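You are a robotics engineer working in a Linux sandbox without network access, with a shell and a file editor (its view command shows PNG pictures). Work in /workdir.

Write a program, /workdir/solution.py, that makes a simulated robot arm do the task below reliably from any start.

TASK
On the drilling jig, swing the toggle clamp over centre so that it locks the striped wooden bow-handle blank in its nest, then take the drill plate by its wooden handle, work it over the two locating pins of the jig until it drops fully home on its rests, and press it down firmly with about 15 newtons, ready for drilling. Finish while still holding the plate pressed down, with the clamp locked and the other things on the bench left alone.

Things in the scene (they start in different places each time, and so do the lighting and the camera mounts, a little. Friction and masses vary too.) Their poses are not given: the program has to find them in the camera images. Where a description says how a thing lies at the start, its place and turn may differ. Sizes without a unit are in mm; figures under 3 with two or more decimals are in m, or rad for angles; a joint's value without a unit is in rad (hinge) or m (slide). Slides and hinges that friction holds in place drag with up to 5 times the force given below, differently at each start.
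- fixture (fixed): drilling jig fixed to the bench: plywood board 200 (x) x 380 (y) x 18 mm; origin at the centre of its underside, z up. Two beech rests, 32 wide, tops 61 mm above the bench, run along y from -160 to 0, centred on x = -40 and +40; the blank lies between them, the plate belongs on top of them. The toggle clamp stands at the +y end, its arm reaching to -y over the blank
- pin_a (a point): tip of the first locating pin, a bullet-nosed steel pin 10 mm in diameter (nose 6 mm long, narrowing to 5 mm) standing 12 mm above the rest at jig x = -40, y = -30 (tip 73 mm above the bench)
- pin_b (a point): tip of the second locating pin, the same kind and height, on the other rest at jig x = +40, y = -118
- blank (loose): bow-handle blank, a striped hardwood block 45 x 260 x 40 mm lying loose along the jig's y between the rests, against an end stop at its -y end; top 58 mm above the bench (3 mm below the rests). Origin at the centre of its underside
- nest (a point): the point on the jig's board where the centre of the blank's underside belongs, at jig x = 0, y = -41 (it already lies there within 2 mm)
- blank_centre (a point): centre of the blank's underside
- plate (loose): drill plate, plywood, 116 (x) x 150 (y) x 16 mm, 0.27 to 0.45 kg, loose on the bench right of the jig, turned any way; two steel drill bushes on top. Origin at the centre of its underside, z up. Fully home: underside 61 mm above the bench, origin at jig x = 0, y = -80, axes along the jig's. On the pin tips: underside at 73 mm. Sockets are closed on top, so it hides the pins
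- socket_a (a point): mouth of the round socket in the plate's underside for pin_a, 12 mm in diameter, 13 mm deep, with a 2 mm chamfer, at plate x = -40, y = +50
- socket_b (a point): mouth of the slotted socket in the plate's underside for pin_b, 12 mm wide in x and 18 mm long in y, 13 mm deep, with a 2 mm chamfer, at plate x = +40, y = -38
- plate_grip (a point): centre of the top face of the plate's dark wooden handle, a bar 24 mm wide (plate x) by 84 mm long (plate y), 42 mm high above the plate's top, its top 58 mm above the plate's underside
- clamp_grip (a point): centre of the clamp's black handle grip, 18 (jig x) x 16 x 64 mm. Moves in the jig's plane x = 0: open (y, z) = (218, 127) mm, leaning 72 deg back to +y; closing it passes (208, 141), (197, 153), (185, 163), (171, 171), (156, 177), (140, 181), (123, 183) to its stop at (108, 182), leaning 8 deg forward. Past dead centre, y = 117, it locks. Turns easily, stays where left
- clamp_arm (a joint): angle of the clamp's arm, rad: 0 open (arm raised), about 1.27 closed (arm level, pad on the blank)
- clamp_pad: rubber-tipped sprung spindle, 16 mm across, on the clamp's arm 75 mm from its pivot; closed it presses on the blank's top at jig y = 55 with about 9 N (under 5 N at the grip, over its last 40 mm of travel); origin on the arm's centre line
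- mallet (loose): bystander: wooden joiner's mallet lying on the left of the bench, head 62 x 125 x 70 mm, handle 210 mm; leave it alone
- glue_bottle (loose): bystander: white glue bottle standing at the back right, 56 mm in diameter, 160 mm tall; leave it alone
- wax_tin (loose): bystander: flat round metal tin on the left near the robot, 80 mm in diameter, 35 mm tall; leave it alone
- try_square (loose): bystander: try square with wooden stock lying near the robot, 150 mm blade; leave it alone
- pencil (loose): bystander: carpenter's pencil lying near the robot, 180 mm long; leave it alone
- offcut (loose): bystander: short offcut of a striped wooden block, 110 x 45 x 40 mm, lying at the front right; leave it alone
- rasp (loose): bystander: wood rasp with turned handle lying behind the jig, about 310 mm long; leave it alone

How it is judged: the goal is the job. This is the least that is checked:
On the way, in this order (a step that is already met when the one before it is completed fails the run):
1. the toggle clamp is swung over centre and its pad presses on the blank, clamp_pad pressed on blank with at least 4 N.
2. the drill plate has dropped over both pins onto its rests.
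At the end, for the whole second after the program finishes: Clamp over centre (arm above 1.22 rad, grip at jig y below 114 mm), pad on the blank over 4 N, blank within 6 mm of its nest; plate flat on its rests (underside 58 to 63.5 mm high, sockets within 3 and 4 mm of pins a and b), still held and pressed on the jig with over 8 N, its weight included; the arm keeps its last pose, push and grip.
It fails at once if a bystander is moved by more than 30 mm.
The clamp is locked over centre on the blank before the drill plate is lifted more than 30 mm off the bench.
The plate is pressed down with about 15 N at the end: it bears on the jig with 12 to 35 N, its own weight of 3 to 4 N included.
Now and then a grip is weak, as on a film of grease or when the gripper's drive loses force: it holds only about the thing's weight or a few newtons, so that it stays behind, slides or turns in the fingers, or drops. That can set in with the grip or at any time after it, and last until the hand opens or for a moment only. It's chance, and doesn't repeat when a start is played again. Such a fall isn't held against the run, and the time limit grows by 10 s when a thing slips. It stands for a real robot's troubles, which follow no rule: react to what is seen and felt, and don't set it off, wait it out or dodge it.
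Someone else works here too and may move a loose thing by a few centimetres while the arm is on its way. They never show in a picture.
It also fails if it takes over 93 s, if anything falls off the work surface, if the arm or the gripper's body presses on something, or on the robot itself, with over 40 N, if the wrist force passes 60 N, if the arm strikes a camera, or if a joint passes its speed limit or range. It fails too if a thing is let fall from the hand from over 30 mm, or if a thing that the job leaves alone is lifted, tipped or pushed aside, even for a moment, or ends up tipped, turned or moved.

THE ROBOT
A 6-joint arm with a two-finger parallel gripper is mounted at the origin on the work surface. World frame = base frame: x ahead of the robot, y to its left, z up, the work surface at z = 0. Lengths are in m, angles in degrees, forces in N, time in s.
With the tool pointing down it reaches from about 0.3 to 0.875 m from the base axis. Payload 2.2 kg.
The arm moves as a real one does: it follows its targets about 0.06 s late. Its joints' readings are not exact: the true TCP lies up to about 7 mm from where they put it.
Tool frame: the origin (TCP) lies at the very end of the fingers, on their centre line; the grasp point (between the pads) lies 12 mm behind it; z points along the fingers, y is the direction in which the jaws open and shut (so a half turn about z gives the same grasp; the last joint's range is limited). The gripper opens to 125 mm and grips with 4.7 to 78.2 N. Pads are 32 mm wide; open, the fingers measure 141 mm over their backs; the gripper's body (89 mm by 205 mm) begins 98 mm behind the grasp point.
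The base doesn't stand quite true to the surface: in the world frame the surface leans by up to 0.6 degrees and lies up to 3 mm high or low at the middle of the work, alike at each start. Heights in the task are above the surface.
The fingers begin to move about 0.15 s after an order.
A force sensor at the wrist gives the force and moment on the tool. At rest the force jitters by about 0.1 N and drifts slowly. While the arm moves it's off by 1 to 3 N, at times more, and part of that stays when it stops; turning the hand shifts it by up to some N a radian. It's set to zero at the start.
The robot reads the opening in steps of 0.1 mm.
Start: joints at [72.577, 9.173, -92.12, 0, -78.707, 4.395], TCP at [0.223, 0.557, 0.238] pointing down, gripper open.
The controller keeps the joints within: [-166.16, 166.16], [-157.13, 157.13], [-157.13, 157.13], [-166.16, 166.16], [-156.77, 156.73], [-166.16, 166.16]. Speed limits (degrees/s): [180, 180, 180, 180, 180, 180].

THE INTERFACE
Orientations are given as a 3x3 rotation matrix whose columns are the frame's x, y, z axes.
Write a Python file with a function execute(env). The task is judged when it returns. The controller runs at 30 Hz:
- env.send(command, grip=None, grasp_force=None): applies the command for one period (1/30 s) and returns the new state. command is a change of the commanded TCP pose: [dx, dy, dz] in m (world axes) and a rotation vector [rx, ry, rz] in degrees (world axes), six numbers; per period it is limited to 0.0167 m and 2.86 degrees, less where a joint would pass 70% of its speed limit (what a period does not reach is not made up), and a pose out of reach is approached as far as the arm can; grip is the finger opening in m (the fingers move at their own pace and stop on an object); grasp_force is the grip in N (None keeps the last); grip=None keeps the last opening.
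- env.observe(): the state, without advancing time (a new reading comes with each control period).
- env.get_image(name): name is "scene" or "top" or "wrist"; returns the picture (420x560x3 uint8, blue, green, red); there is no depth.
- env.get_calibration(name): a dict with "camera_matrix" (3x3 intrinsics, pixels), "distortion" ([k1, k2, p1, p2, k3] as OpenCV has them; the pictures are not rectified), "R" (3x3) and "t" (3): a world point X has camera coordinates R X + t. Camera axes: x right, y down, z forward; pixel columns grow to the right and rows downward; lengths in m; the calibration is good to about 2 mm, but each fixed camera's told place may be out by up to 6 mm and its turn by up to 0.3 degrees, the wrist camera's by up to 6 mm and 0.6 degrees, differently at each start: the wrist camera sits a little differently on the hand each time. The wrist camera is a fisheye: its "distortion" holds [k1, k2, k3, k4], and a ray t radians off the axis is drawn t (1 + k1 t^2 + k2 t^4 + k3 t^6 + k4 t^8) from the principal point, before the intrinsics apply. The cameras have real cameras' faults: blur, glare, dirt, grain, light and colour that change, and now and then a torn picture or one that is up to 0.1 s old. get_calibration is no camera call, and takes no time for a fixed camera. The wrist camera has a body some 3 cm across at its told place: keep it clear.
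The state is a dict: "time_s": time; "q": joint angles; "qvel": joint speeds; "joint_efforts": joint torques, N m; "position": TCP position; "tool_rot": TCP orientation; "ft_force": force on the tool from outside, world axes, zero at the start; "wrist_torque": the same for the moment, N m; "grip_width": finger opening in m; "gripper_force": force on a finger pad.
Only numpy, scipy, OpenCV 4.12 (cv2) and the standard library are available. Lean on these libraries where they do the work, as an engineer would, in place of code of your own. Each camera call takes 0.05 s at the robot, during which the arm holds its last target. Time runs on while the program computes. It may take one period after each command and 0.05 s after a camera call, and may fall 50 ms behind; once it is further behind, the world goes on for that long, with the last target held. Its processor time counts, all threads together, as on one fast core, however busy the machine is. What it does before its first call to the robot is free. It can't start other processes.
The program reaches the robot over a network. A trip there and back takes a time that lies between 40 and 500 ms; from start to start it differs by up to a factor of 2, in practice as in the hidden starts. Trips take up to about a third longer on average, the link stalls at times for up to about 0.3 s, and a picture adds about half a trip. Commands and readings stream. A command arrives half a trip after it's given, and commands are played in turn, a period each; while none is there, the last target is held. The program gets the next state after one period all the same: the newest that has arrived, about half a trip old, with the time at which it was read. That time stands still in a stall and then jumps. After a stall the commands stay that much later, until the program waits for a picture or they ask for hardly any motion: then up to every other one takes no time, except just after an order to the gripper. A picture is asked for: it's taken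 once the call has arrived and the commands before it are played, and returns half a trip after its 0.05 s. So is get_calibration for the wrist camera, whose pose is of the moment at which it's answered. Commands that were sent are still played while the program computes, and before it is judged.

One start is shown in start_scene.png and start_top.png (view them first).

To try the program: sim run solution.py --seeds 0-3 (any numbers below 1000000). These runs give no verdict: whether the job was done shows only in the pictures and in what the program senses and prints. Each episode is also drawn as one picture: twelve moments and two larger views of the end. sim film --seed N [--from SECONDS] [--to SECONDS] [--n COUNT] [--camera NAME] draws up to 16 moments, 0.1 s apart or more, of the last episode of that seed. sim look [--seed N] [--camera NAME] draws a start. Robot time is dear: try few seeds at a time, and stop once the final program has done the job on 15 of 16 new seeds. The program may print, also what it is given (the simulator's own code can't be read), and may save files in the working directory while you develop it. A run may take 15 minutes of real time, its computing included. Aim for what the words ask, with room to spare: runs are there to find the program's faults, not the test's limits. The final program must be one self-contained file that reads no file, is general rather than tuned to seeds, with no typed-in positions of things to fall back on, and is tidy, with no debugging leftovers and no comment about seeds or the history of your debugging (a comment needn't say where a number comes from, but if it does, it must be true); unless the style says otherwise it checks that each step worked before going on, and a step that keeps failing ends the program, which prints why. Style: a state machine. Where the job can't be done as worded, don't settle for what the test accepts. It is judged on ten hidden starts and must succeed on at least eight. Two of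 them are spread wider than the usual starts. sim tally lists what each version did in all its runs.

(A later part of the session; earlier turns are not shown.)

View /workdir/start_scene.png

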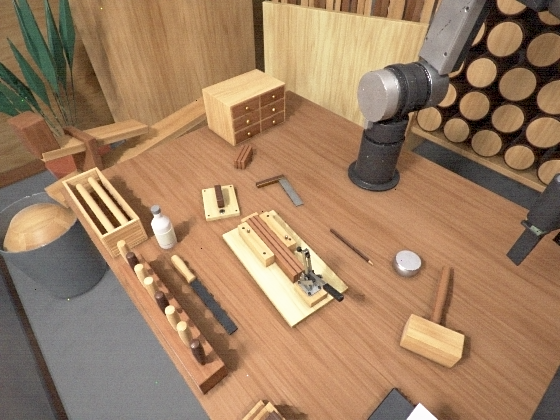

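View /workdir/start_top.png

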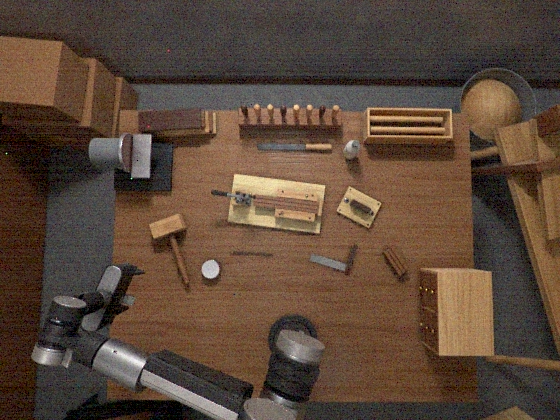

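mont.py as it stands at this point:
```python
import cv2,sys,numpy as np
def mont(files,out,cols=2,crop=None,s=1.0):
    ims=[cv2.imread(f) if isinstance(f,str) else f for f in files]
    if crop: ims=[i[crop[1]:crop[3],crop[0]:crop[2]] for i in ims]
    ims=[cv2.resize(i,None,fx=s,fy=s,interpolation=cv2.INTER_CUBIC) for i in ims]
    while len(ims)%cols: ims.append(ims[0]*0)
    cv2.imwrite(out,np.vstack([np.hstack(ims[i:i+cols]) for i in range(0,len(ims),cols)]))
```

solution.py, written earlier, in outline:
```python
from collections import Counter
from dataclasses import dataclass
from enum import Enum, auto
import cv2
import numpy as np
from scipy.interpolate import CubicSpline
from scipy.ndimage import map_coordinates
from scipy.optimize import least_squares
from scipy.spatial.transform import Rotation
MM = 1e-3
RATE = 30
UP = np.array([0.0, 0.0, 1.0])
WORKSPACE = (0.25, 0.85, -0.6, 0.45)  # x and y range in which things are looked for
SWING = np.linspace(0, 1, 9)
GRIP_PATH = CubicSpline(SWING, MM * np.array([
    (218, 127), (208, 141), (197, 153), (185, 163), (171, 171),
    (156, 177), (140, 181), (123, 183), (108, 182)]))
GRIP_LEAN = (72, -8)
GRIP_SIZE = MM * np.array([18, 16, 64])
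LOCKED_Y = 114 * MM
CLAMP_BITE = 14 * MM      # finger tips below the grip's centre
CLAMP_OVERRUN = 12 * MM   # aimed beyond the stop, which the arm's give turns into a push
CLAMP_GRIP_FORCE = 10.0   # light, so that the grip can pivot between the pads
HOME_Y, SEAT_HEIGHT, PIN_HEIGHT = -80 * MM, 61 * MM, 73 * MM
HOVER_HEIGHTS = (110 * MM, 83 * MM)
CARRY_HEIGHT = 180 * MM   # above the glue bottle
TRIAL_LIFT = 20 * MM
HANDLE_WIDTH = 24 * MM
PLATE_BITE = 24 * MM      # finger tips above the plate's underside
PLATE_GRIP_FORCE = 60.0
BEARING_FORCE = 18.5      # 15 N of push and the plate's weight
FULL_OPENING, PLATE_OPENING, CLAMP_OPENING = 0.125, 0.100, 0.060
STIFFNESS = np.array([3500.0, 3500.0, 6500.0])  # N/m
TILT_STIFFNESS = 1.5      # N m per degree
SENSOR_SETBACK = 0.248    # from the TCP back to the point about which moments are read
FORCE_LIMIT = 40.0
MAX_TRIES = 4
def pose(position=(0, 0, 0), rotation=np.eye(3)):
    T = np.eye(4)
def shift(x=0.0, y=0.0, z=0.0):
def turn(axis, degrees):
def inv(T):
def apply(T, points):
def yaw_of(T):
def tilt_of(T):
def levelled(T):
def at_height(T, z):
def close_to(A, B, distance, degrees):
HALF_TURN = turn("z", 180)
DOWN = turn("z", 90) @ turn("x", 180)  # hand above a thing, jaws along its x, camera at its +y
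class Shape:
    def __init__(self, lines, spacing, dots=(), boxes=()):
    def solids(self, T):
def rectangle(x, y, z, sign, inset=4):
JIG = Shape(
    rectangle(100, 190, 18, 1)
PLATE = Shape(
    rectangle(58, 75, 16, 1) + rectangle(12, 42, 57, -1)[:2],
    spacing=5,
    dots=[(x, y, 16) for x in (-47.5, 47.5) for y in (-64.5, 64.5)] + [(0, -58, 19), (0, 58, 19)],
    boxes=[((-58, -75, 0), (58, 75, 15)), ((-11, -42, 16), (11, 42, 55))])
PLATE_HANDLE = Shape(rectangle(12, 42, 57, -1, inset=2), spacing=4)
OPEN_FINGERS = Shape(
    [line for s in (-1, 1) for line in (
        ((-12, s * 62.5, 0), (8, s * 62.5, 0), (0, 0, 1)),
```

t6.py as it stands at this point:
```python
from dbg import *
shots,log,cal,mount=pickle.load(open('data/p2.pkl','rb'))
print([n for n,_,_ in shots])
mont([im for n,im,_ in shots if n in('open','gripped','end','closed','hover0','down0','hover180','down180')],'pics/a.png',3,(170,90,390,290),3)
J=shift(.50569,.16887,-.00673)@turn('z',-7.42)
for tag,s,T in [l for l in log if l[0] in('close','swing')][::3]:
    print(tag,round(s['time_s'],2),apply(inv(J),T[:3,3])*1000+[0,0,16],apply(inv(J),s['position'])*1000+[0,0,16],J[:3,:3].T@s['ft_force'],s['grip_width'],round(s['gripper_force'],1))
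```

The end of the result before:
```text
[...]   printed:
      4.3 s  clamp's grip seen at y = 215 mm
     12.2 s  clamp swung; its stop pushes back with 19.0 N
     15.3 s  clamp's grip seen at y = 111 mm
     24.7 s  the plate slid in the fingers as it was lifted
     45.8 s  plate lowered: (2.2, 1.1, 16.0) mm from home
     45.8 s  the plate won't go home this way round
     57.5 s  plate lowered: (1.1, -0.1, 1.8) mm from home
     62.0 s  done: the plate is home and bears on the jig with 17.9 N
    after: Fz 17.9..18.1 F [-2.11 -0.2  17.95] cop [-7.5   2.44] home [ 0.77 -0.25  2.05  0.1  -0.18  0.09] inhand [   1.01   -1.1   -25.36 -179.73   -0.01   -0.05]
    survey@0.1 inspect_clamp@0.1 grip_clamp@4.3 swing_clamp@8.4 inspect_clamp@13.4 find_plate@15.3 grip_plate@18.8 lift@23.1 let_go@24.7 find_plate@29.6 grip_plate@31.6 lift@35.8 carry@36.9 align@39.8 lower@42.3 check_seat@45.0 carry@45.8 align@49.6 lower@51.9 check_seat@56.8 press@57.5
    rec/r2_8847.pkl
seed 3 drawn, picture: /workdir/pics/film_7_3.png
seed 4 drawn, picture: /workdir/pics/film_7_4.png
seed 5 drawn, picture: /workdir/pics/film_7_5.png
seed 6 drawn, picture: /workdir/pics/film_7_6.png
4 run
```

```bash
cd /workdir; cat > show.py <<'E'
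import sys,pickle
from solution import *
from mont import mont
np.set_printoptions(precision=2,suppress=True,linewidth=200)
def desc(T): return np.r_[T[:3,3]*1000,Rotation.from_matrix(T[:3,:3]).as_euler('ZYX',degrees=True)]
import glob
def load(k): return pickle.load(open(glob.glob(f'rec/r{k}_*')[0],'rb'))
def tool(st): return pose(st['position'],st['tool_rot'])
def view(sh):
    tag,n,im,st,cal,mount=sh[:6]
    return View(im,cal,tool(st)@mount,True,hand_solids(tool(st),st['grip_width']))
SH={'jig':JIG,'plate':PLATE,'fingers':OPEN_FINGERS}
def draw(R,i,s=2.5,crop=(160,80,400,290)):
    sh=R['shots'][i];v=view(sh)
    im=cv2.resize(sh[2],None,fx=s,fy=s,interpolation=cv2.INTER_CUBIC)
    for nm in ('jig','plate'):
        F=[f for f in R['fits'] if f[0]==i and f[1]==nm]
        if not F: continue
        f=max(F,key=lambda f:f[4]+.25*f[5])
        for P,c in ((SH[nm].points,(0,255,0)),(SH[nm].dots,(0,0,255))):
            W=apply(f[3],P);W=W[v.sees(W,SH[nm].solids(f[3]))]
            for u in v.project(W): cv2.circle(im,tuple(np.round((u+.5)*s-.5).astype(int)),1,c,-1)
    im=im[int(crop[1]*s):int(crop[3]*s),int(crop[0]*s):int(crop[2]*s)].copy()
    cv2.putText(im,f"{i} {sh[0]} {sh[3]['time_s']:.1f}",(5,20),0,.7,(255,255,0),2);return im
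if __name__=='__main__':
    R=load(sys.argv[1])
    if sys.argv[2]=='fits':
        for i,nm,g,T,sup,d in R['fits']:
            sh=R['shots'][i];t=tool(sh[3])
            print(i,sh[0],round(sh[3]['time_s'],1),nm,desc(T),'rel',desc((DOWN if nm!='fingers' else np.eye(4))@inv(t)@T),round(sup,2),d)
    elif sys.argv[2]=='log':
        for tag,s,T in [l for l in R['log'] if float(sys.argv[3])<l[1]['time_s']<float(sys.argv[4])][::int(sys.argv[5])]:
            print(tag,round(s['time_s'],2),T[:3,3]*1000,(s['position']-T[:3,3])*1000,s['ft_force'],s['wrist_torque'],round(s['grip_width']*1000,1),round(s['gripper_force'],1))
    else: mont([draw(R,int(i)) for i in sys.argv[3:]],'pics/a.png',3)
E
python3 show.py 0 fits;python3 show.py 0 log 21.3 26 4; python3 show.py 2 fits; python3 show.py 2 log 22.5 29 5; python3 show.py 1 fits; python3 show.py 3 log 43 53 5
```

```text
1 inspect_clamp 4.5 fingers [391.03  83.26 265.03  92.97   0.25 179.83] rel [ 2.63 -0.36 -4.81  0.02 -0.26 -0.  ] 1.0 0
1 inspect_clamp 4.5 jig [476.43  61.79  -7.99   2.67   0.23   0.09] rel [  83.    -23.33 -268.46   -0.32    0.39    0.07] 1.0 2
2 grip_clamp 6.3 jig [479.5   58.98  -7.15   2.68   0.23   0.09] rel [   1.54 -221.48 -202.69   -0.07    0.16   -0.03] 1.0 0
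3 inspect_clamp 14.9 jig [476.52  61.82  -7.83   2.69   0.2    0.1 ] rel [  85.98  -27.28 -259.49   -0.06   -0.05    0.  ] 1.0 2
4 find_plate 18.2 plate [ 487.52 -353.38   41.86  -35.68   -4.13    0.9 ] rel [ -20.59   38.89 -198.22    0.31   -4.02    0.9 ] 0.47 2
4 find_plate 18.2 plate [ 481.63 -344.33   -9.1   144.23   -1.75    0.17] rel [ -30.78   42.75 -249.16 -179.78   -1.87    0.17] 1.0 5
5 grip_plate 19.8 plate [ 482.54 -345.8    -8.52  -35.94    1.35   -0.3 ] rel [  0.34  -1.31 -79.59  -0.22  -0.23  -0.15] 0.99 5
6 grip_plate 21.2 plate [ 482.49 -345.66   -8.26  -35.88    1.83    0.27] rel [ -0.9   -0.11 -23.62   0.05   0.6    0.56] 0.82 5
7 lift 23.2 plate [ 484.12 -346.31   -7.81  -35.84    1.7     0.34] rel [ -0.16   0.28 -44.23   0.07   0.62   0.63] 0.92 3
8 find_plate 29.3 plate [ 483.01 -343.42  -10.5   -35.77    1.03   -1.16] rel [  -4.22   31.64 -251.16    0.08    1.18   -1.19] 1.0 5
9 grip_plate 30.8 plate [ 483.43 -345.78   -8.58  -35.97    1.64   -0.73] rel [  0.7   -2.26 -78.34  -0.26   0.77   0.43] 0.98 5
10 grip_plate 32.2 plate [ 483.74 -346.14   -8.21  -35.87    1.86    0.28] rel [ -0.72  -0.4  -23.73   0.08   0.37   1.  ] 0.81 5
11 lift 34.0 plate [ 484.11 -345.95   11.18  -35.95    1.91    0.38] rel [ -0.29  -0.28 -25.05   0.02   0.41   1.07] 0.96 3
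12 align 37.6 plate [483.25 -19.15 103.63   2.84  -0.15   0.1 ] rel [  0.52  -1.   -24.11   0.11   0.31   1.08] 0.41 3
12 align 37.6 jig [477.61  61.8   -6.28   2.57   0.22   0.19] rel [  -2.12   81.99 -132.59   -0.16    0.68    1.17] 1.0 0
13 align 38.5 plate [482.4  -18.47  75.87   2.59  -0.08   0.28] rel [  0.39  -1.01 -24.46   0.13   0.19   1.11] 0.55 3
13 align 38.5 jig [476.56  61.95  -6.76   2.5    0.24   0.29] rel [  -2.36   80.79 -105.89    0.04    0.5     1.13] 1.0 0
14 check_seat 43.0 plate [481.07 -19.13  54.32   2.45   0.34   0.7 ] rel [ -0.08  -1.05 -25.34   0.1    0.11   1.14] 0.7 3
14 check_seat 43.0 jig [475.94  61.81  -7.09   2.49   0.27   0.4 ] rel [ -1.63  80.5  -86.13   0.14   0.03   0.84] 1.0 0
15 press 44.1 plate [480.89 -19.17  53.55   2.42   0.3    0.71] rel [ -0.25  -1.07 -26.11   0.07   0.06   1.16] 0.76 3
15 press 44.1 jig [475.96  61.64  -7.11   2.49   0.29   0.49] rel [ -1.62  80.33 -86.14   0.14   0.06   0.93] 1.0 0
grip_plate 21.34 [ 483.08 -346.03   15.47] [ 0.83 -0.38  0.02] [ 0.2  -0.12 -0.19] [-0.   -0.05  0.  ] 100.0 0.0
grip_plate 21.48 [ 483.08 -346.03   15.47] [ 0.79 -0.36  0.06] [ 0.27 -0.1  -0.37] [ 0.   -0.05 -0.  ] 100.0 0.0
grip_plate 21.59 [ 483.08 -346.03   15.47] [ 0.84 -0.38  0.13] [ 0.13 -0.08 -0.09] [ 0.01 -0.05  0.  ] 100.0 0.0
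grip_plate 21.74 [ 483.08 -346.03   15.47] [ 0.85 -0.38  0.14] [ 0.27 -0.15 -0.1 ] [-0.   -0.04 -0.01] 85.0 0.0
grip_plate 22.14 [ 483.08 -346.03   15.47] [ 1.07 -0.45  0.18] [ 0.15 -0.45 -0.82] [-0.22 -0.22 -0.02] 23.8 59.9
lift 22.27 [ 483.08 -346.03   16.15] [ 1.05 -0.43 -0.54] [ 0.03 -0.21 -0.39] [-0.24 -0.24 -0.01] 24.0 15.9
lift 22.41 [ 483.08 -346.03   27.13] [  1.08  -0.44 -11.45] [ 0.06 -0.24 -0.34] [-0.2  -0.21 -0.02] 24.0 15.6
lift 22.54 [ 483.08 -346.03   35.47] [  0.48  -0.03 -18.35] [ 1.39 -0.76 -2.81] [-0.27 -0.4   0.02] 23.9 15.6
lift 22.68 [ 483.08 -346.03   35.47] [-0.34  0.57 -6.3 ] [-0.14 -0.33 -1.25] [ 0.   -0.06 -0.01] 23.9 15.6
lift 23.2 [ 483.08 -346.03   35.47] [ 1.81 -0.9   0.87] [ 1.22 -0.55  1.21] [-0.23 -0.34 -0.01] 23.9 15.6
lift 23.57 [ 483.08 -346.03   35.47] [ 1.44 -0.68  0.57] [ 1.45 -0.64  1.26] [-0.25 -0.41 -0.01] 23.9 15.6
let_go 23.68 [ 483.08 -346.03   35.47] [ 1.38 -0.64  0.55] [ 1.45 -0.72  1.12] [-0.26 -0.4   0.01] 23.9 15.6
let_go 23.82 [ 483.08 -346.03   33.87] [ 1.33 -0.59  2.14] [ 1.26 -0.88  1.31] [-0.3  -0.38  0.02] 23.9 15.6
let_go 23.93 [ 483.08 -346.03   32.43] [ 1.31 -0.54  3.55] [ 1.19 -0.94  1.45] [-0.32 -0.36  0.02] 23.9 15.6
let_go 24.08 [ 483.08 -346.03   31.96] [ 0.78 -0.08  2.49] [ 1.39 -0.44  1.42] [-0.27 -0.4   0.01] 23.9 15.6
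let_go 24.23 [ 483.08 -346.03   30.36] [0.58 0.06 2.02] [ 1.32 -0.76  1.19] [-0.31 -0.49 -0.01] 24.0 15.6
let_go 24.35 [ 483.08 -346.03   28.79] [0.56 0.1  3.4 ] [ 0.57 -0.1   1.85] [-0.16 -0.25  0.  ] 24.0 15.6
let_go 24.47 [ 483.08 -346.03   27.85] [0.54 0.1  2.77] [ 0.63 -0.47  1.4 ] [-0.22 -0.35 -0.01] 24.0 15.6
let_go 24.6 [ 483.08 -346.03   26.4 ] [0.53 0.14 2.78] [ 0.41 -0.07  1.7 ] [-0.15 -0.27 -0.02] 24.0 15.6
let_go 24.75 [ 483.08 -346.03   24.96] [0.53 0.16 2.73] [0.06 0.14 1.52] [-0.1  -0.17 -0.  ] 24.0 15.6
let_go 24.9 [ 483.08 -346.03   23.36] [0.52 0.18 2.64] [-0.25  0.42  1.46] [-0.05 -0.1   0.  ] 24.0 15.6
let_go 25.03 [ 483.08 -346.03   21.76] [0.51 0.19 2.78] [-0.39  0.74  1.56] [-0.   -0.03 -0.02] 24.0 15.6
let_go 25.18 [ 483.08 -346.03   20.19] [0.5  0.2  2.61] [-0.78  0.93  1.35] [0.06 0.04 0.01] 24.0 15.6
let_go 25.28 [ 483.08 -346.03   18.74] [0.54 0.19 2.76] [-0.66  0.9   1.17] [ 0.06  0.04 -0.01] 24.0 15.6
let_go 25.43 [ 483.08 -346.03   17.34] [ 0.98 -0.08  3.16] [-0.8   0.81  1.62] [0.03 0.03 0.  ] 24.0 15.6
let_go 25.56 [ 483.08 -346.03   16.18] [ 1.07 -0.14  2.72] [-0.43  0.68  1.28] [ 0.02 -0.02 -0.  ] 24.0 15.6
let_go 25.71 [ 483.08 -346.03   14.77] [ 1.05 -0.13  2.53] [-0.67  0.44  1.3 ] [ 0.01 -0.03 -0.01] 24.0 15.6
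let_go 25.82 [ 483.08 -346.03   13.27] [ 1.05 -0.12  2.79] [-0.53  0.66  1.53] [0.03 0.   0.01] 24.0 15.6
let_go 25.97 [ 483.08 -346.03   11.71] [ 1.03 -0.11  2.82] [-0.47  0.64  1.3 ] [0.04 0.   0.01] 24.0 15.6
1 inspect_clamp 4.3 fingers [391.75 171.91 266.48  87.04   0.25 179.95] rel [ 2.15  1.23 -6.75 -0.04 -0.22  0.07] 0.98 0
1 inspect_clamp 4.3 jig [474.94 141.7   -9.1   -1.45   0.1    0.02] rel [  85.27  -23.55 -269.02    1.54    0.23    0.05] 0.99 2
2 grip_clamp 6.3 jig [477.92 138.2   -8.06  -1.48   0.1    0.02] rel [   1.54 -222.38 -202.6    -0.11    0.17   -0.07] 1.0 0
3 inspect_clamp 15.3 jig [476.16 141.51  -7.06  -1.57   0.07   0.09] rel [  85.31  -26.47 -258.41   -0.12    0.      0.09] 0.99 2
4 find_plate 18.8 plate [ 423.17 -333.58   -8.29  -50.31    1.87    0.22] rel [  -8.02   37.42 -248.32   -2.35    1.98    0.22] 0.97 6
5 grip_plate 20.4 plate [ 423.6  -334.65   -7.91  -50.38    1.4     0.26] rel [ -0.13  -1.05 -80.02  -0.08  -0.29  -0.  ] 0.98 5
6 grip_plate 22.0 plate [ 423.88 -335.04   -7.61  -50.38    1.63    0.12] rel [ -0.22  -0.55 -23.53  -0.03   0.35  -0.13] 0.79 5
7 lift 24.2 plate [ 424.45 -335.66   -7.23  -50.39    1.58    0.23] rel [ -0.21  -0.99 -44.18  -0.04   0.44  -0.07] 0.95 3
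8 find_plate 31.6 plate [ 423.9  -333.39   -8.76  -50.13    1.65    0.11] rel [  -3.53   31.   -248.85    0.3     1.78    0.1 ] 0.92 4
9 grip_plate 33.2 plate [ 423.88 -334.75   -7.72  -50.34    1.49    0.25] rel [  0.45  -1.53 -79.    -0.27  -0.04   0.15] 0.96 5
10 grip_plate 34.8 plate [ 424.14 -335.44   -7.85  -50.3     1.51    0.34] rel [ -0.18  -0.8  -24.1    0.02   0.16   0.07] 0.85 5
11 lift 36.9 plate [ 424.16 -335.18   11.9   -50.4     1.62    0.34] rel [ -0.33  -0.86 -24.85  -0.06   0.26   0.04] 0.92 3
12 align 41.1 plate [476.19  61.44 107.54  -1.48  -0.12   0.1 ] rel [  0.64  -0.4  -20.21  -0.03   0.24   0.06] 0.41 3
12 align 41.1 jig [474.67 142.    -6.25  -1.55   0.08   0.1 ] rel [  -3.63   80.03 -134.02   -0.1     0.44    0.06] 0.97 0
13 align 42.1 plate [473.89  61.45  74.6   -1.53  -0.09   0.14] rel [  0.14  -0.77 -22.57   0.01   0.3    0.03] 0.26 3
13 align 42.1 jig [474.62 142.94  -6.86  -1.63   0.1    0.17] rel [  -1.89   80.55 -104.17   -0.08    0.5     0.06] 0.99 0
14 check_seat 45.8 plate [474.39  63.31  69.43  -1.54   0.25   0.74] rel [  0.12  -0.77 -22.72   0.06   0.35   0.04] 0.27 3
14 check_seat 45.8 jig [474.4  142.58  -7.22  -1.69   0.12   0.22] rel [  -2.21   77.54 -100.34   -0.09    0.22   -0.47] 1.0 0
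15 align 50.6 plate [472.25  61.99  99.77  -1.65   0.4    0.24] rel [   0.94   -0.83  -25.45 -179.92   -0.22   -0.  ] 0.38 3
15 align 50.6 jig [474.95 145.02  -7.86  -1.65   0.12   0.23] rel [  -0.43  -83.44 -133.43 -179.92   -0.51   -0.01] 1.0 0
16 align 51.6 plate [473.72  64.72  74.13  -1.6    0.35   0.23] rel [   0.81   -1.04  -25.97 -179.88   -0.14   -0.01] 0.58 3
16 align 51.6 jig [475.66 145.07  -7.23  -1.76   0.12   0.23] rel [   0.59  -81.07 -107.67  179.96   -0.37   -0.  ] 1.0 0
17 check_seat 57.5 plate [473.74  64.34  55.    -1.64  -0.42   0.7 ] rel [   0.86   -1.03  -25.63 -179.81   -0.06   -0.04] 0.54 3
17 check_seat 57.5 jig [474.92 144.71  -7.49  -1.69   0.12   0.24] rel [   2.64  -80.6   -89.13 -179.87    0.48   -0.49] 1.0 0
18 press 61.3 plate [473.5   64.16  55.03  -1.61  -0.06   0.34] rel [   1.01   -1.1   -25.36 -179.73   -0.01   -0.05] 0.58 3
18 press 61.3 jig [475.01 144.68  -7.66  -1.71   0.12   0.25] rel [   2.2   -81.19  -88.59 -179.83    0.17   -0.14] 1.0 0
grip_plate 22.51 [ 423.89 -335.17   16.08] [ 1.02 -0.31  0.15] [ 0.18 -0.02  0.16] [-0.03 -0.02  0.01] 100.0 0.0
grip_plate 23.0 [ 423.89 -335.17   16.08] [ 1.17 -0.41  0.19] [0.39 0.16 0.31] [-0.15 -0.18  0.01] 23.8 59.9
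lift 23.18 [ 423.89 -335.17   18.6 ] [ 1.22 -0.47 -2.29] [ 0.37 -0.23 -0.19] [-0.2  -0.18 -0.03] 23.9 16.4
lift 23.33 [ 423.89 -335.17   33.55] [  1.21  -0.47 -17.24] [ 0.37 -0.26 -0.1 ] [-0.22 -0.16 -0.01] 23.9 16.3
lift 23.48 [ 423.89 -335.17   36.08] [  1.07  -0.39 -19.41] [ 1.71 -1.04 -2.63] [-0.3  -0.31  0.  ] 23.9 16.3
lift 24.22 [ 423.89 -335.17   36.08] [ 1.8  -0.82  0.81] [ 1.17 -1.09  1.71] [-0.32 -0.31 -0.  ] 23.9 16.3
lift 24.68 [ 423.89 -335.17   36.08] [ 1.16 -0.38  0.3 ] [ 1.18 -0.85  1.62] [-0.32 -0.34  0.01] 23.9 16.3
let_go 24.83 [ 423.89 -335.17   35.28] [ 1.11 -0.35  1.07] [ 1.13 -0.95  1.72] [-0.34 -0.34 -0.  ] 23.9 16.3
let_go 25.02 [ 423.89 -335.17   33.28] [ 1.05 -0.31  3.01] [ 1.29 -1.01  1.79] [-0.34 -0.33  0.  ] 23.9 16.3
let_go 25.19 [ 423.89 -335.17   32.86] [0.46 0.06 2.54] [ 1.36 -0.75  1.88] [-0.35 -0.34  0.01] 23.9 16.3
let_go 25.29 [ 423.89 -335.17   31.23] [0.19 0.27 3.29] [ 0.93 -0.48  2.21] [-0.3  -0.27  0.  ] 23.9 16.3
let_go 25.49 [ 423.89 -335.17   30.03] [0.15 0.28 2.7 ] [ 0.4  -0.33  1.7 ] [-0.25 -0.17  0.  ] 24.0 16.3
let_go 25.68 [ 423.89 -335.17   28.6 ] [0.19 0.34 2.59] [-0.07  0.44  1.81] [-0.07 -0.07  0.  ] 24.0 16.3
let_go 25.8 [ 423.89 -335.17   27.58] [0.27 0.33 3.2 ] [-0.51  1.19  2.17] [0.07 0.07 0.01] 24.0 16.3
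let_go 26.01 [ 423.89 -335.17   26.39] [0.66 0.08 2.11] [-0.53  0.84  1.75] [0.02 0.01 0.01] 24.0 16.3
let_go 26.17 [ 423.89 -335.17   24.82] [ 0.74 -0.    2.7 ] [-0.49  0.84  1.5 ] [ 0.04  0.02 -0.01] 24.0 16.3
let_go 26.36 [ 423.89 -335.17   24.23] [ 1.07 -0.26  3.15] [-0.66  0.89  1.56] [0.01 0.06 0.01] 24.0 16.3
let_go 26.52 [ 423.89 -335.17   23.14] [ 1.37 -0.5   2.13] [-0.06  0.47  1.59] [-0.1  -0.09  0.  ] 24.0 16.3
let_go 26.68 [ 423.89 -335.17   21.14] [ 1.34 -0.53  3.17] [ 0.24 -0.08  0.74] [-0.23 -0.19 -0.01] 24.0 16.3
let_go 26.85 [ 423.89 -335.17   20.91] [ 1.33 -0.5   2.62] [0.14 0.04 2.11] [-0.17 -0.14 -0.  ] 24.0 16.3
let_go 26.99 [ 423.89 -335.17   19.24] [ 1.27 -0.51  2.37] [ 0.53 -0.29  1.46] [-0.28 -0.23 -0.  ] 24.0 16.3
let_go 27.19 [ 423.89 -335.17   17.86] [ 1.23 -0.53  3.29] [ 0.57 -0.5   1.71] [-0.33 -0.27  0.  ] 24.0 16.3
let_go 27.37 [ 423.89 -335.17   17.13] [ 1.2  -0.53  2.52] [ 0.6  -0.75  1.88] [-0.35 -0.28 -0.01] 24.0 16.3
let_go 27.49 [ 423.89 -335.17   15.27] [ 1.16 -0.54  2.85] [ 1.06 -1.01  1.39] [-0.42 -0.38 -0.01] 24.0 16.3
let_go 27.7 [ 423.89 -335.17   14.59] [ 1.04 -0.4   3.02] [ 0.59 -0.25  2.01] [-0.3  -0.25 -0.01] 24.0 16.3
let_go 27.86 [ 423.89 -335.17   13.12] [ 1.06 -0.35  2.47] [ 0.74 -0.67  1.61] [-0.41 -0.32  0.01] 24.0 16.3
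let_go 27.99 [ 423.89 -335.17   11.45] [ 0.94 -0.26  3.12] [ 0.88 -0.99  1.18] [-0.44 -0.34  0.  ] 24.0 16.3
let_go 28.18 [ 423.89 -335.17   11.28] [ 0.95 -0.18  2.88] [ 0.61 -0.26  2.2 ] [-0.29 -0.26  0.01] 24.0 16.3
let_go 28.29 [ 423.89 -335.17   10.87] [ 0.89 -0.21  1.62] [ 0.94 -0.7   1.63] [-0.37 -0.33  0.01] 24.0 16.3
let_go 28.78 [ 423.89 -335.17   10.87] [ 0.89 -0.19  0.11] [ 0.67 -0.79  1.21] [-0.4  -0.27  0.03] 24.0 16.3
let_go 28.98 [ 423.89 -335.17   10.87] [ 0.89 -0.18  0.11] [ 0.59 -0.77  1.07] [-0.4  -0.25  0.01] 24.0 16.3
1 inspect_clamp 5.3 fingers [543.06  27.17 257.92  81.16   0.22 179.93] rel [ 3.65 -0.08  2.13 -0.11 -0.23  0.05] 1.0 0
1 inspect_clamp 5.3 jig [627.79 -14.9   -5.94  -7.63   0.13  -0.05] rel [  89.59  -24.76 -266.18    1.32    0.26   -0.05] 1.0 1
2 grip_clamp 7.4 jig [631.49 -16.43  -3.96  -7.51   0.13  -0.04] rel [   2.   -219.7  -201.52    0.07    0.19   -0.06] 1.0 0
3 inspect_clamp 16.2 jig [627.39 -14.93  -5.79  -7.56   0.14  -0.05] rel [  83.74  -29.66 -260.73   -0.13   -0.     -0.02] 0.99 0
4 find_plate 19.1 plate [ 533.86 -365.89   -5.31  -14.66    1.38    0.47] rel [   5.37   34.12 -245.28    3.32    1.51    0.44] 0.99 4
5 grip_plate 20.7 plate [ 534.02 -366.64   -7.26  -14.76    1.08    0.7 ] rel [ -0.73  -0.86 -82.15  -0.15  -0.17   0.23] 0.96 5
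6 grip_plate 22.3 plate [ 534.19 -366.88   -7.84  -14.67    1.67    1.24] rel [ -0.56  -0.25 -24.27   0.06   0.69   0.51] 0.83 3
7 lift 24.4 plate [ 534.37 -366.52   12.26  -14.77    1.71    1.28] rel [ -0.84  -0.06 -24.99  -0.03   0.78   0.53] 0.93 3
8 align 27.8 plate [620.17 -94.72 107.93  -7.52  -0.13  -0.07] rel [  0.8    0.16 -21.58  -0.04   0.7    0.54] 0.56 1
8 align 27.8 plate [620.53 -94.77 106.95  -7.38  -4.38   0.1 ] rel [  1.15   0.16 -22.56   0.06  -3.55   0.71] 0.61 2
8 align 27.8 plate [620.61 -94.72 106.7   -7.35  -4.4    0.32] rel [  1.22   0.23 -22.81   0.09  -3.58   0.93] 0.61 2
8 align 27.8 plate [620.69 -94.66 106.46  -7.32  -4.44   0.54] rel [  1.29   0.3  -23.06   0.12  -3.62   1.15] 0.61 2
8 align 27.8 plate [621.7  -93.56 103.33  -6.97  -4.88   3.95] rel [  2.1    1.55 -26.18   0.47  -4.06   4.56] 0.59 2
8 align 27.8 plate [621.79 -93.48 103.05  -6.94  -4.92   4.21] rel [  2.17   1.65 -26.47   0.49  -4.1    4.83] 0.58 2
8 align 27.8 plate [621.84 -93.48 102.99  -6.89  -4.96   4.21] rel [  2.23   1.65 -26.52   0.54  -4.14   4.82] 0.59 2
8 align 27.8 plate [619.62 -95.32 109.78  -7.81  -0.91  -2.41] rel [  0.36  -0.53 -19.73  -0.33  -0.08  -1.81] 0.62 2
8 align 27.8 plate [619.61 -95.6  109.54  -7.61  -3.92  -3.31] rel [  0.38  -0.81 -19.98  -0.17  -3.09  -2.71] 0.62 2
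8 align 27.8 plate [619.72 -95.53 109.26  -7.6   -3.98  -2.94] rel [  0.47  -0.72 -20.25  -0.15  -3.15  -2.34] 0.62 2
9 align 28.9 plate [618.25 -94.5  100.15  -7.5    0.08  -0.07] rel [ -0.81  -0.12 -29.25   0.     0.85   0.49] 0.38 3
9 align 28.9 jig [627.29 -14.81  -7.37  -7.74   0.15   0.03] rel [  -3.71   81.11 -135.96   -0.24    0.93    0.59] 1.0 0
10 align 29.9 plate [617.74 -94.4   73.03  -7.72   0.09   0.1 ] rel [ -1.    -0.24 -31.67   0.02   0.96   0.5 ] 0.49 3
10 align 29.9 jig [627.5  -15.04  -7.12  -7.71   0.17   0.12] rel [  -3.23   80.28 -111.23    0.03    1.04    0.52] 0.99 0
11 check_seat 34.4 plate [618.27 -94.84  66.27  -7.65   0.36   0.63] rel [ -1.04  -0.1  -31.82   0.07   1.05   0.53] 0.49 3
11 check_seat 34.4 jig [627.22 -14.98  -7.17  -7.72   0.19   0.21] rel [  -3.79   80.11 -105.37   -0.01    0.89    0.11] 0.99 0
12 align 39.2 plate [616.94 -94.51 101.44  -7.67   0.5    0.19] rel [  -0.27   -0.43  -33.04 -179.91   -0.88   -0.53] 0.47 3
12 align 39.2 jig [628.96 -12.73  -8.99  -7.64   0.19   0.2 ] rel [  -3.81  -81.68 -144.45 -179.87   -1.19   -0.53] 1.0 0
13 align 40.2 plate [619.69 -92.5   73.4   -7.61   0.43   0.2 ] rel [  -0.33   -0.38  -33.26 -179.87   -0.75   -0.56] 0.51 3
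13 align 40.2 jig [628.73 -12.58  -8.54  -7.59   0.19   0.2 ] rel [  -0.24  -79.69 -116.28 -179.85   -0.99   -0.57] 1.0 0
14 check_seat 46.1 plate [619.72 -92.8   52.26  -7.52  -0.18  -0.37] rel [  -0.26   -0.26  -33.05 -179.85   -0.65   -0.59] 0.59 3
14 check_seat 46.1 jig [628.54 -12.87  -8.8   -7.59   0.2    0.2 ] rel [   1.18  -80.42  -94.43 -179.92   -0.27   -0.02] 1.0 0
15 press 50.0 plate [619.71 -92.91  52.5   -7.51  -0.13  -0.48] rel [  -0.24   -0.22  -32.8  -179.84   -0.57   -0.62] 0.57 3
15 press 50.0 jig [628.47 -12.97  -8.6   -7.59   0.2    0.19] rel [   1.27  -80.47  -94.11 -179.92   -0.25    0.05] 1.0 0
lower 43.02 [556.6  -20.21  77.58] [ 1.23 -0.39  2.87] [-7.42  3.47 14.52] [0.   1.43 0.04] 23.8 59.7
lower 43.21 [554.64 -19.01  78.09] [ 3.18 -1.59  2.37] [-7.33  3.36 14.48] [0.   1.44 0.03] 23.8 59.7
lower 43.67 [554.64 -19.01  78.09] [ 2.96 -1.5   1.88] [ 0.63 -1.36  7.6 ] [-0.38  0.53  0.12] 23.8 60.0
check_seat 43.83 [554.64 -19.01  78.09] [ 2.96 -1.5   1.88] [ 0.5  -1.22  7.62] [-0.37  0.53  0.13] 23.8 60.0
check_seat 44.0 [554.64 -19.01  78.09] [ 2.96 -1.5   1.88] [ 0.4  -1.4   7.52] [-0.38  0.52  0.1 ] 23.8 60.0
press 45.01 [554.64 -19.01  78.09] [ 2.96 -1.5   1.88] [ 0.51 -1.33  7.58] [-0.37  0.52  0.11] 23.8 60.0
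press 45.09 [554.66 -19.01  78.02] [ 2.95 -1.5   1.94] [ 0.48 -1.32  7.59] [-0.37  0.54  0.12] 23.8 60.0
press 45.35 [554.87 -19.05  77.02] [ 2.74 -1.45  2.94] [ 0.53 -1.35  7.71] [-0.36  0.51  0.13] 23.8 60.0
press 45.82 [554.88 -19.06  76.96] [ 2.73 -1.47  2.87] [-3.97 -0.65 16.71] [-0.01  1.01  0.16] 23.8 59.8
press 46.0 [554.81 -19.05  76.98] [ 2.81 -1.48  2.86] [-3.99 -0.53 16.68] [0.01 1.   0.16] 23.8 59.8
press 46.11 [553.68 -18.94  77.21] [ 3.94 -1.59  2.62] [-3.97 -0.48 16.69] [-0.    1.03  0.14] 23.8 59.8
press 46.67 [553.61 -18.93  77.23] [ 4.04 -1.61  2.61] [ 0.36 -1.46 10.47] [-0.13  0.44  0.16] 23.8 60.0
press 46.85 [553.62 -18.94  77.19] [ 4.03 -1.6   2.65] [ 0.38 -1.43 10.39] [-0.13  0.47  0.15] 23.8 60.0
press 46.99 [553.77 -19.1   76.57] [ 3.88 -1.44  3.27] [ 0.34 -1.54 10.56] [-0.15  0.45  0.15] 23.8 60.0
press 47.48 [553.77 -19.11  76.53] [ 3.83 -1.43  3.3 ] [-3.32 -1.   16.79] [-0.01  0.64  0.1 ] 23.8 59.8
press 47.62 [553.71 -19.11  76.55] [ 3.89 -1.43  3.29] [-3.36 -0.97 16.79] [0.   0.64 0.09] 23.8 59.8
press 47.83 [552.68 -19.12  76.8 ] [ 4.93 -1.42  3.03] [-3.36 -0.98 16.69] [0.02 0.65 0.1 ] 23.8 59.8
press 48.29 [552.61 -19.12  76.82] [ 5.04 -1.42  3.03] [ 1.69 -1.31 10.32] [-0.13  0.21  0.05] 23.8 60.0
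press 48.46 [552.64 -19.13  76.78] [ 5.   -1.41  3.07] [ 1.75 -1.31 10.39] [-0.11  0.23  0.07] 23.8 60.0
press 48.56 [553.17 -19.25  76.15] [ 4.48 -1.29  3.7 ] [ 1.73 -1.37 10.33] [-0.11  0.23  0.07] 23.8 60.0
press 49.15 [553.2  -19.26  76.11] [ 4.38 -1.27  3.72] [-4.06 -1.8  18.07] [-0.19  0.45 -0.01] 23.8 59.8
press 49.33 [553.12 -19.28  76.14] [ 4.46 -1.25  3.7 ] [-4.21 -1.77 18.13] [-0.17  0.47 -0.02] 23.8 59.8
press 49.48 [551.77 -19.52  76.57] [ 5.82 -1.01  3.27] [-4.25 -1.8  18.06] [-0.18  0.46 -0.03] 23.8 59.8
press 50.02 [551.68 -19.53  76.59] [ 5.87 -0.97  3.41] [ 2.69 -1.84 10.69] [-0.3   0.03 -0.03] 23.8 60.0
press 50.19 [551.68 -19.53  76.59] [ 5.87 -0.97  3.41] [ 2.65 -1.81 10.5 ] [-0.32  0.02 -0.01] 23.8 60.0
press 50.36 [551.68 -19.53  76.59] [ 5.87 -0.97  3.41] [ 2.55 -1.81 10.59] [-0.3   0.02 -0.04] 23.8 60.0
press 51.04 [551.68 -19.53  76.59] [ 5.87 -0.97  3.41] [ 2.65 -1.88 10.46] [-0.31  0.05 -0.04] 23.8 60.0
press 51.56 [551.68 -19.53  76.59] [ 5.87 -0.97  3.41] [ 2.66 -1.88 10.53] [-0.31  0.03 -0.02] 23.8 60.0
press 52.03 [551.68 -19.53  76.59] [ 5.87 -0.97  3.41] [ 2.5  -1.77 10.41] [-0.32  0.04 -0.03] 23.8 60.0
press 52.17 [551.85 -19.58  76.46] [ 5.71 -0.91  3.55] [ 2.6  -1.83 10.46] [-0.32  0.03 -0.04] 23.8 60.0
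press 52.33 [552.52 -19.8   75.9 ] [ 5.03 -0.7   4.1 ] [ 2.67 -1.83 10.38] [-0.34  0.03 -0.01] 23.8 60.0
press 52.84 [552.52 -19.8   75.9 ] [ 5.06 -0.7   3.93] [-2.47 -0.51 18.3 ] [-0.05  0.5  -0.02] 23.8 59.8
press 52.96 [552.34 -19.77  76.  ] [ 5.24 -0.73  3.84] [-2.43 -0.53 18.13] [-0.08  0.51 -0.02] 23.8 59.8
```

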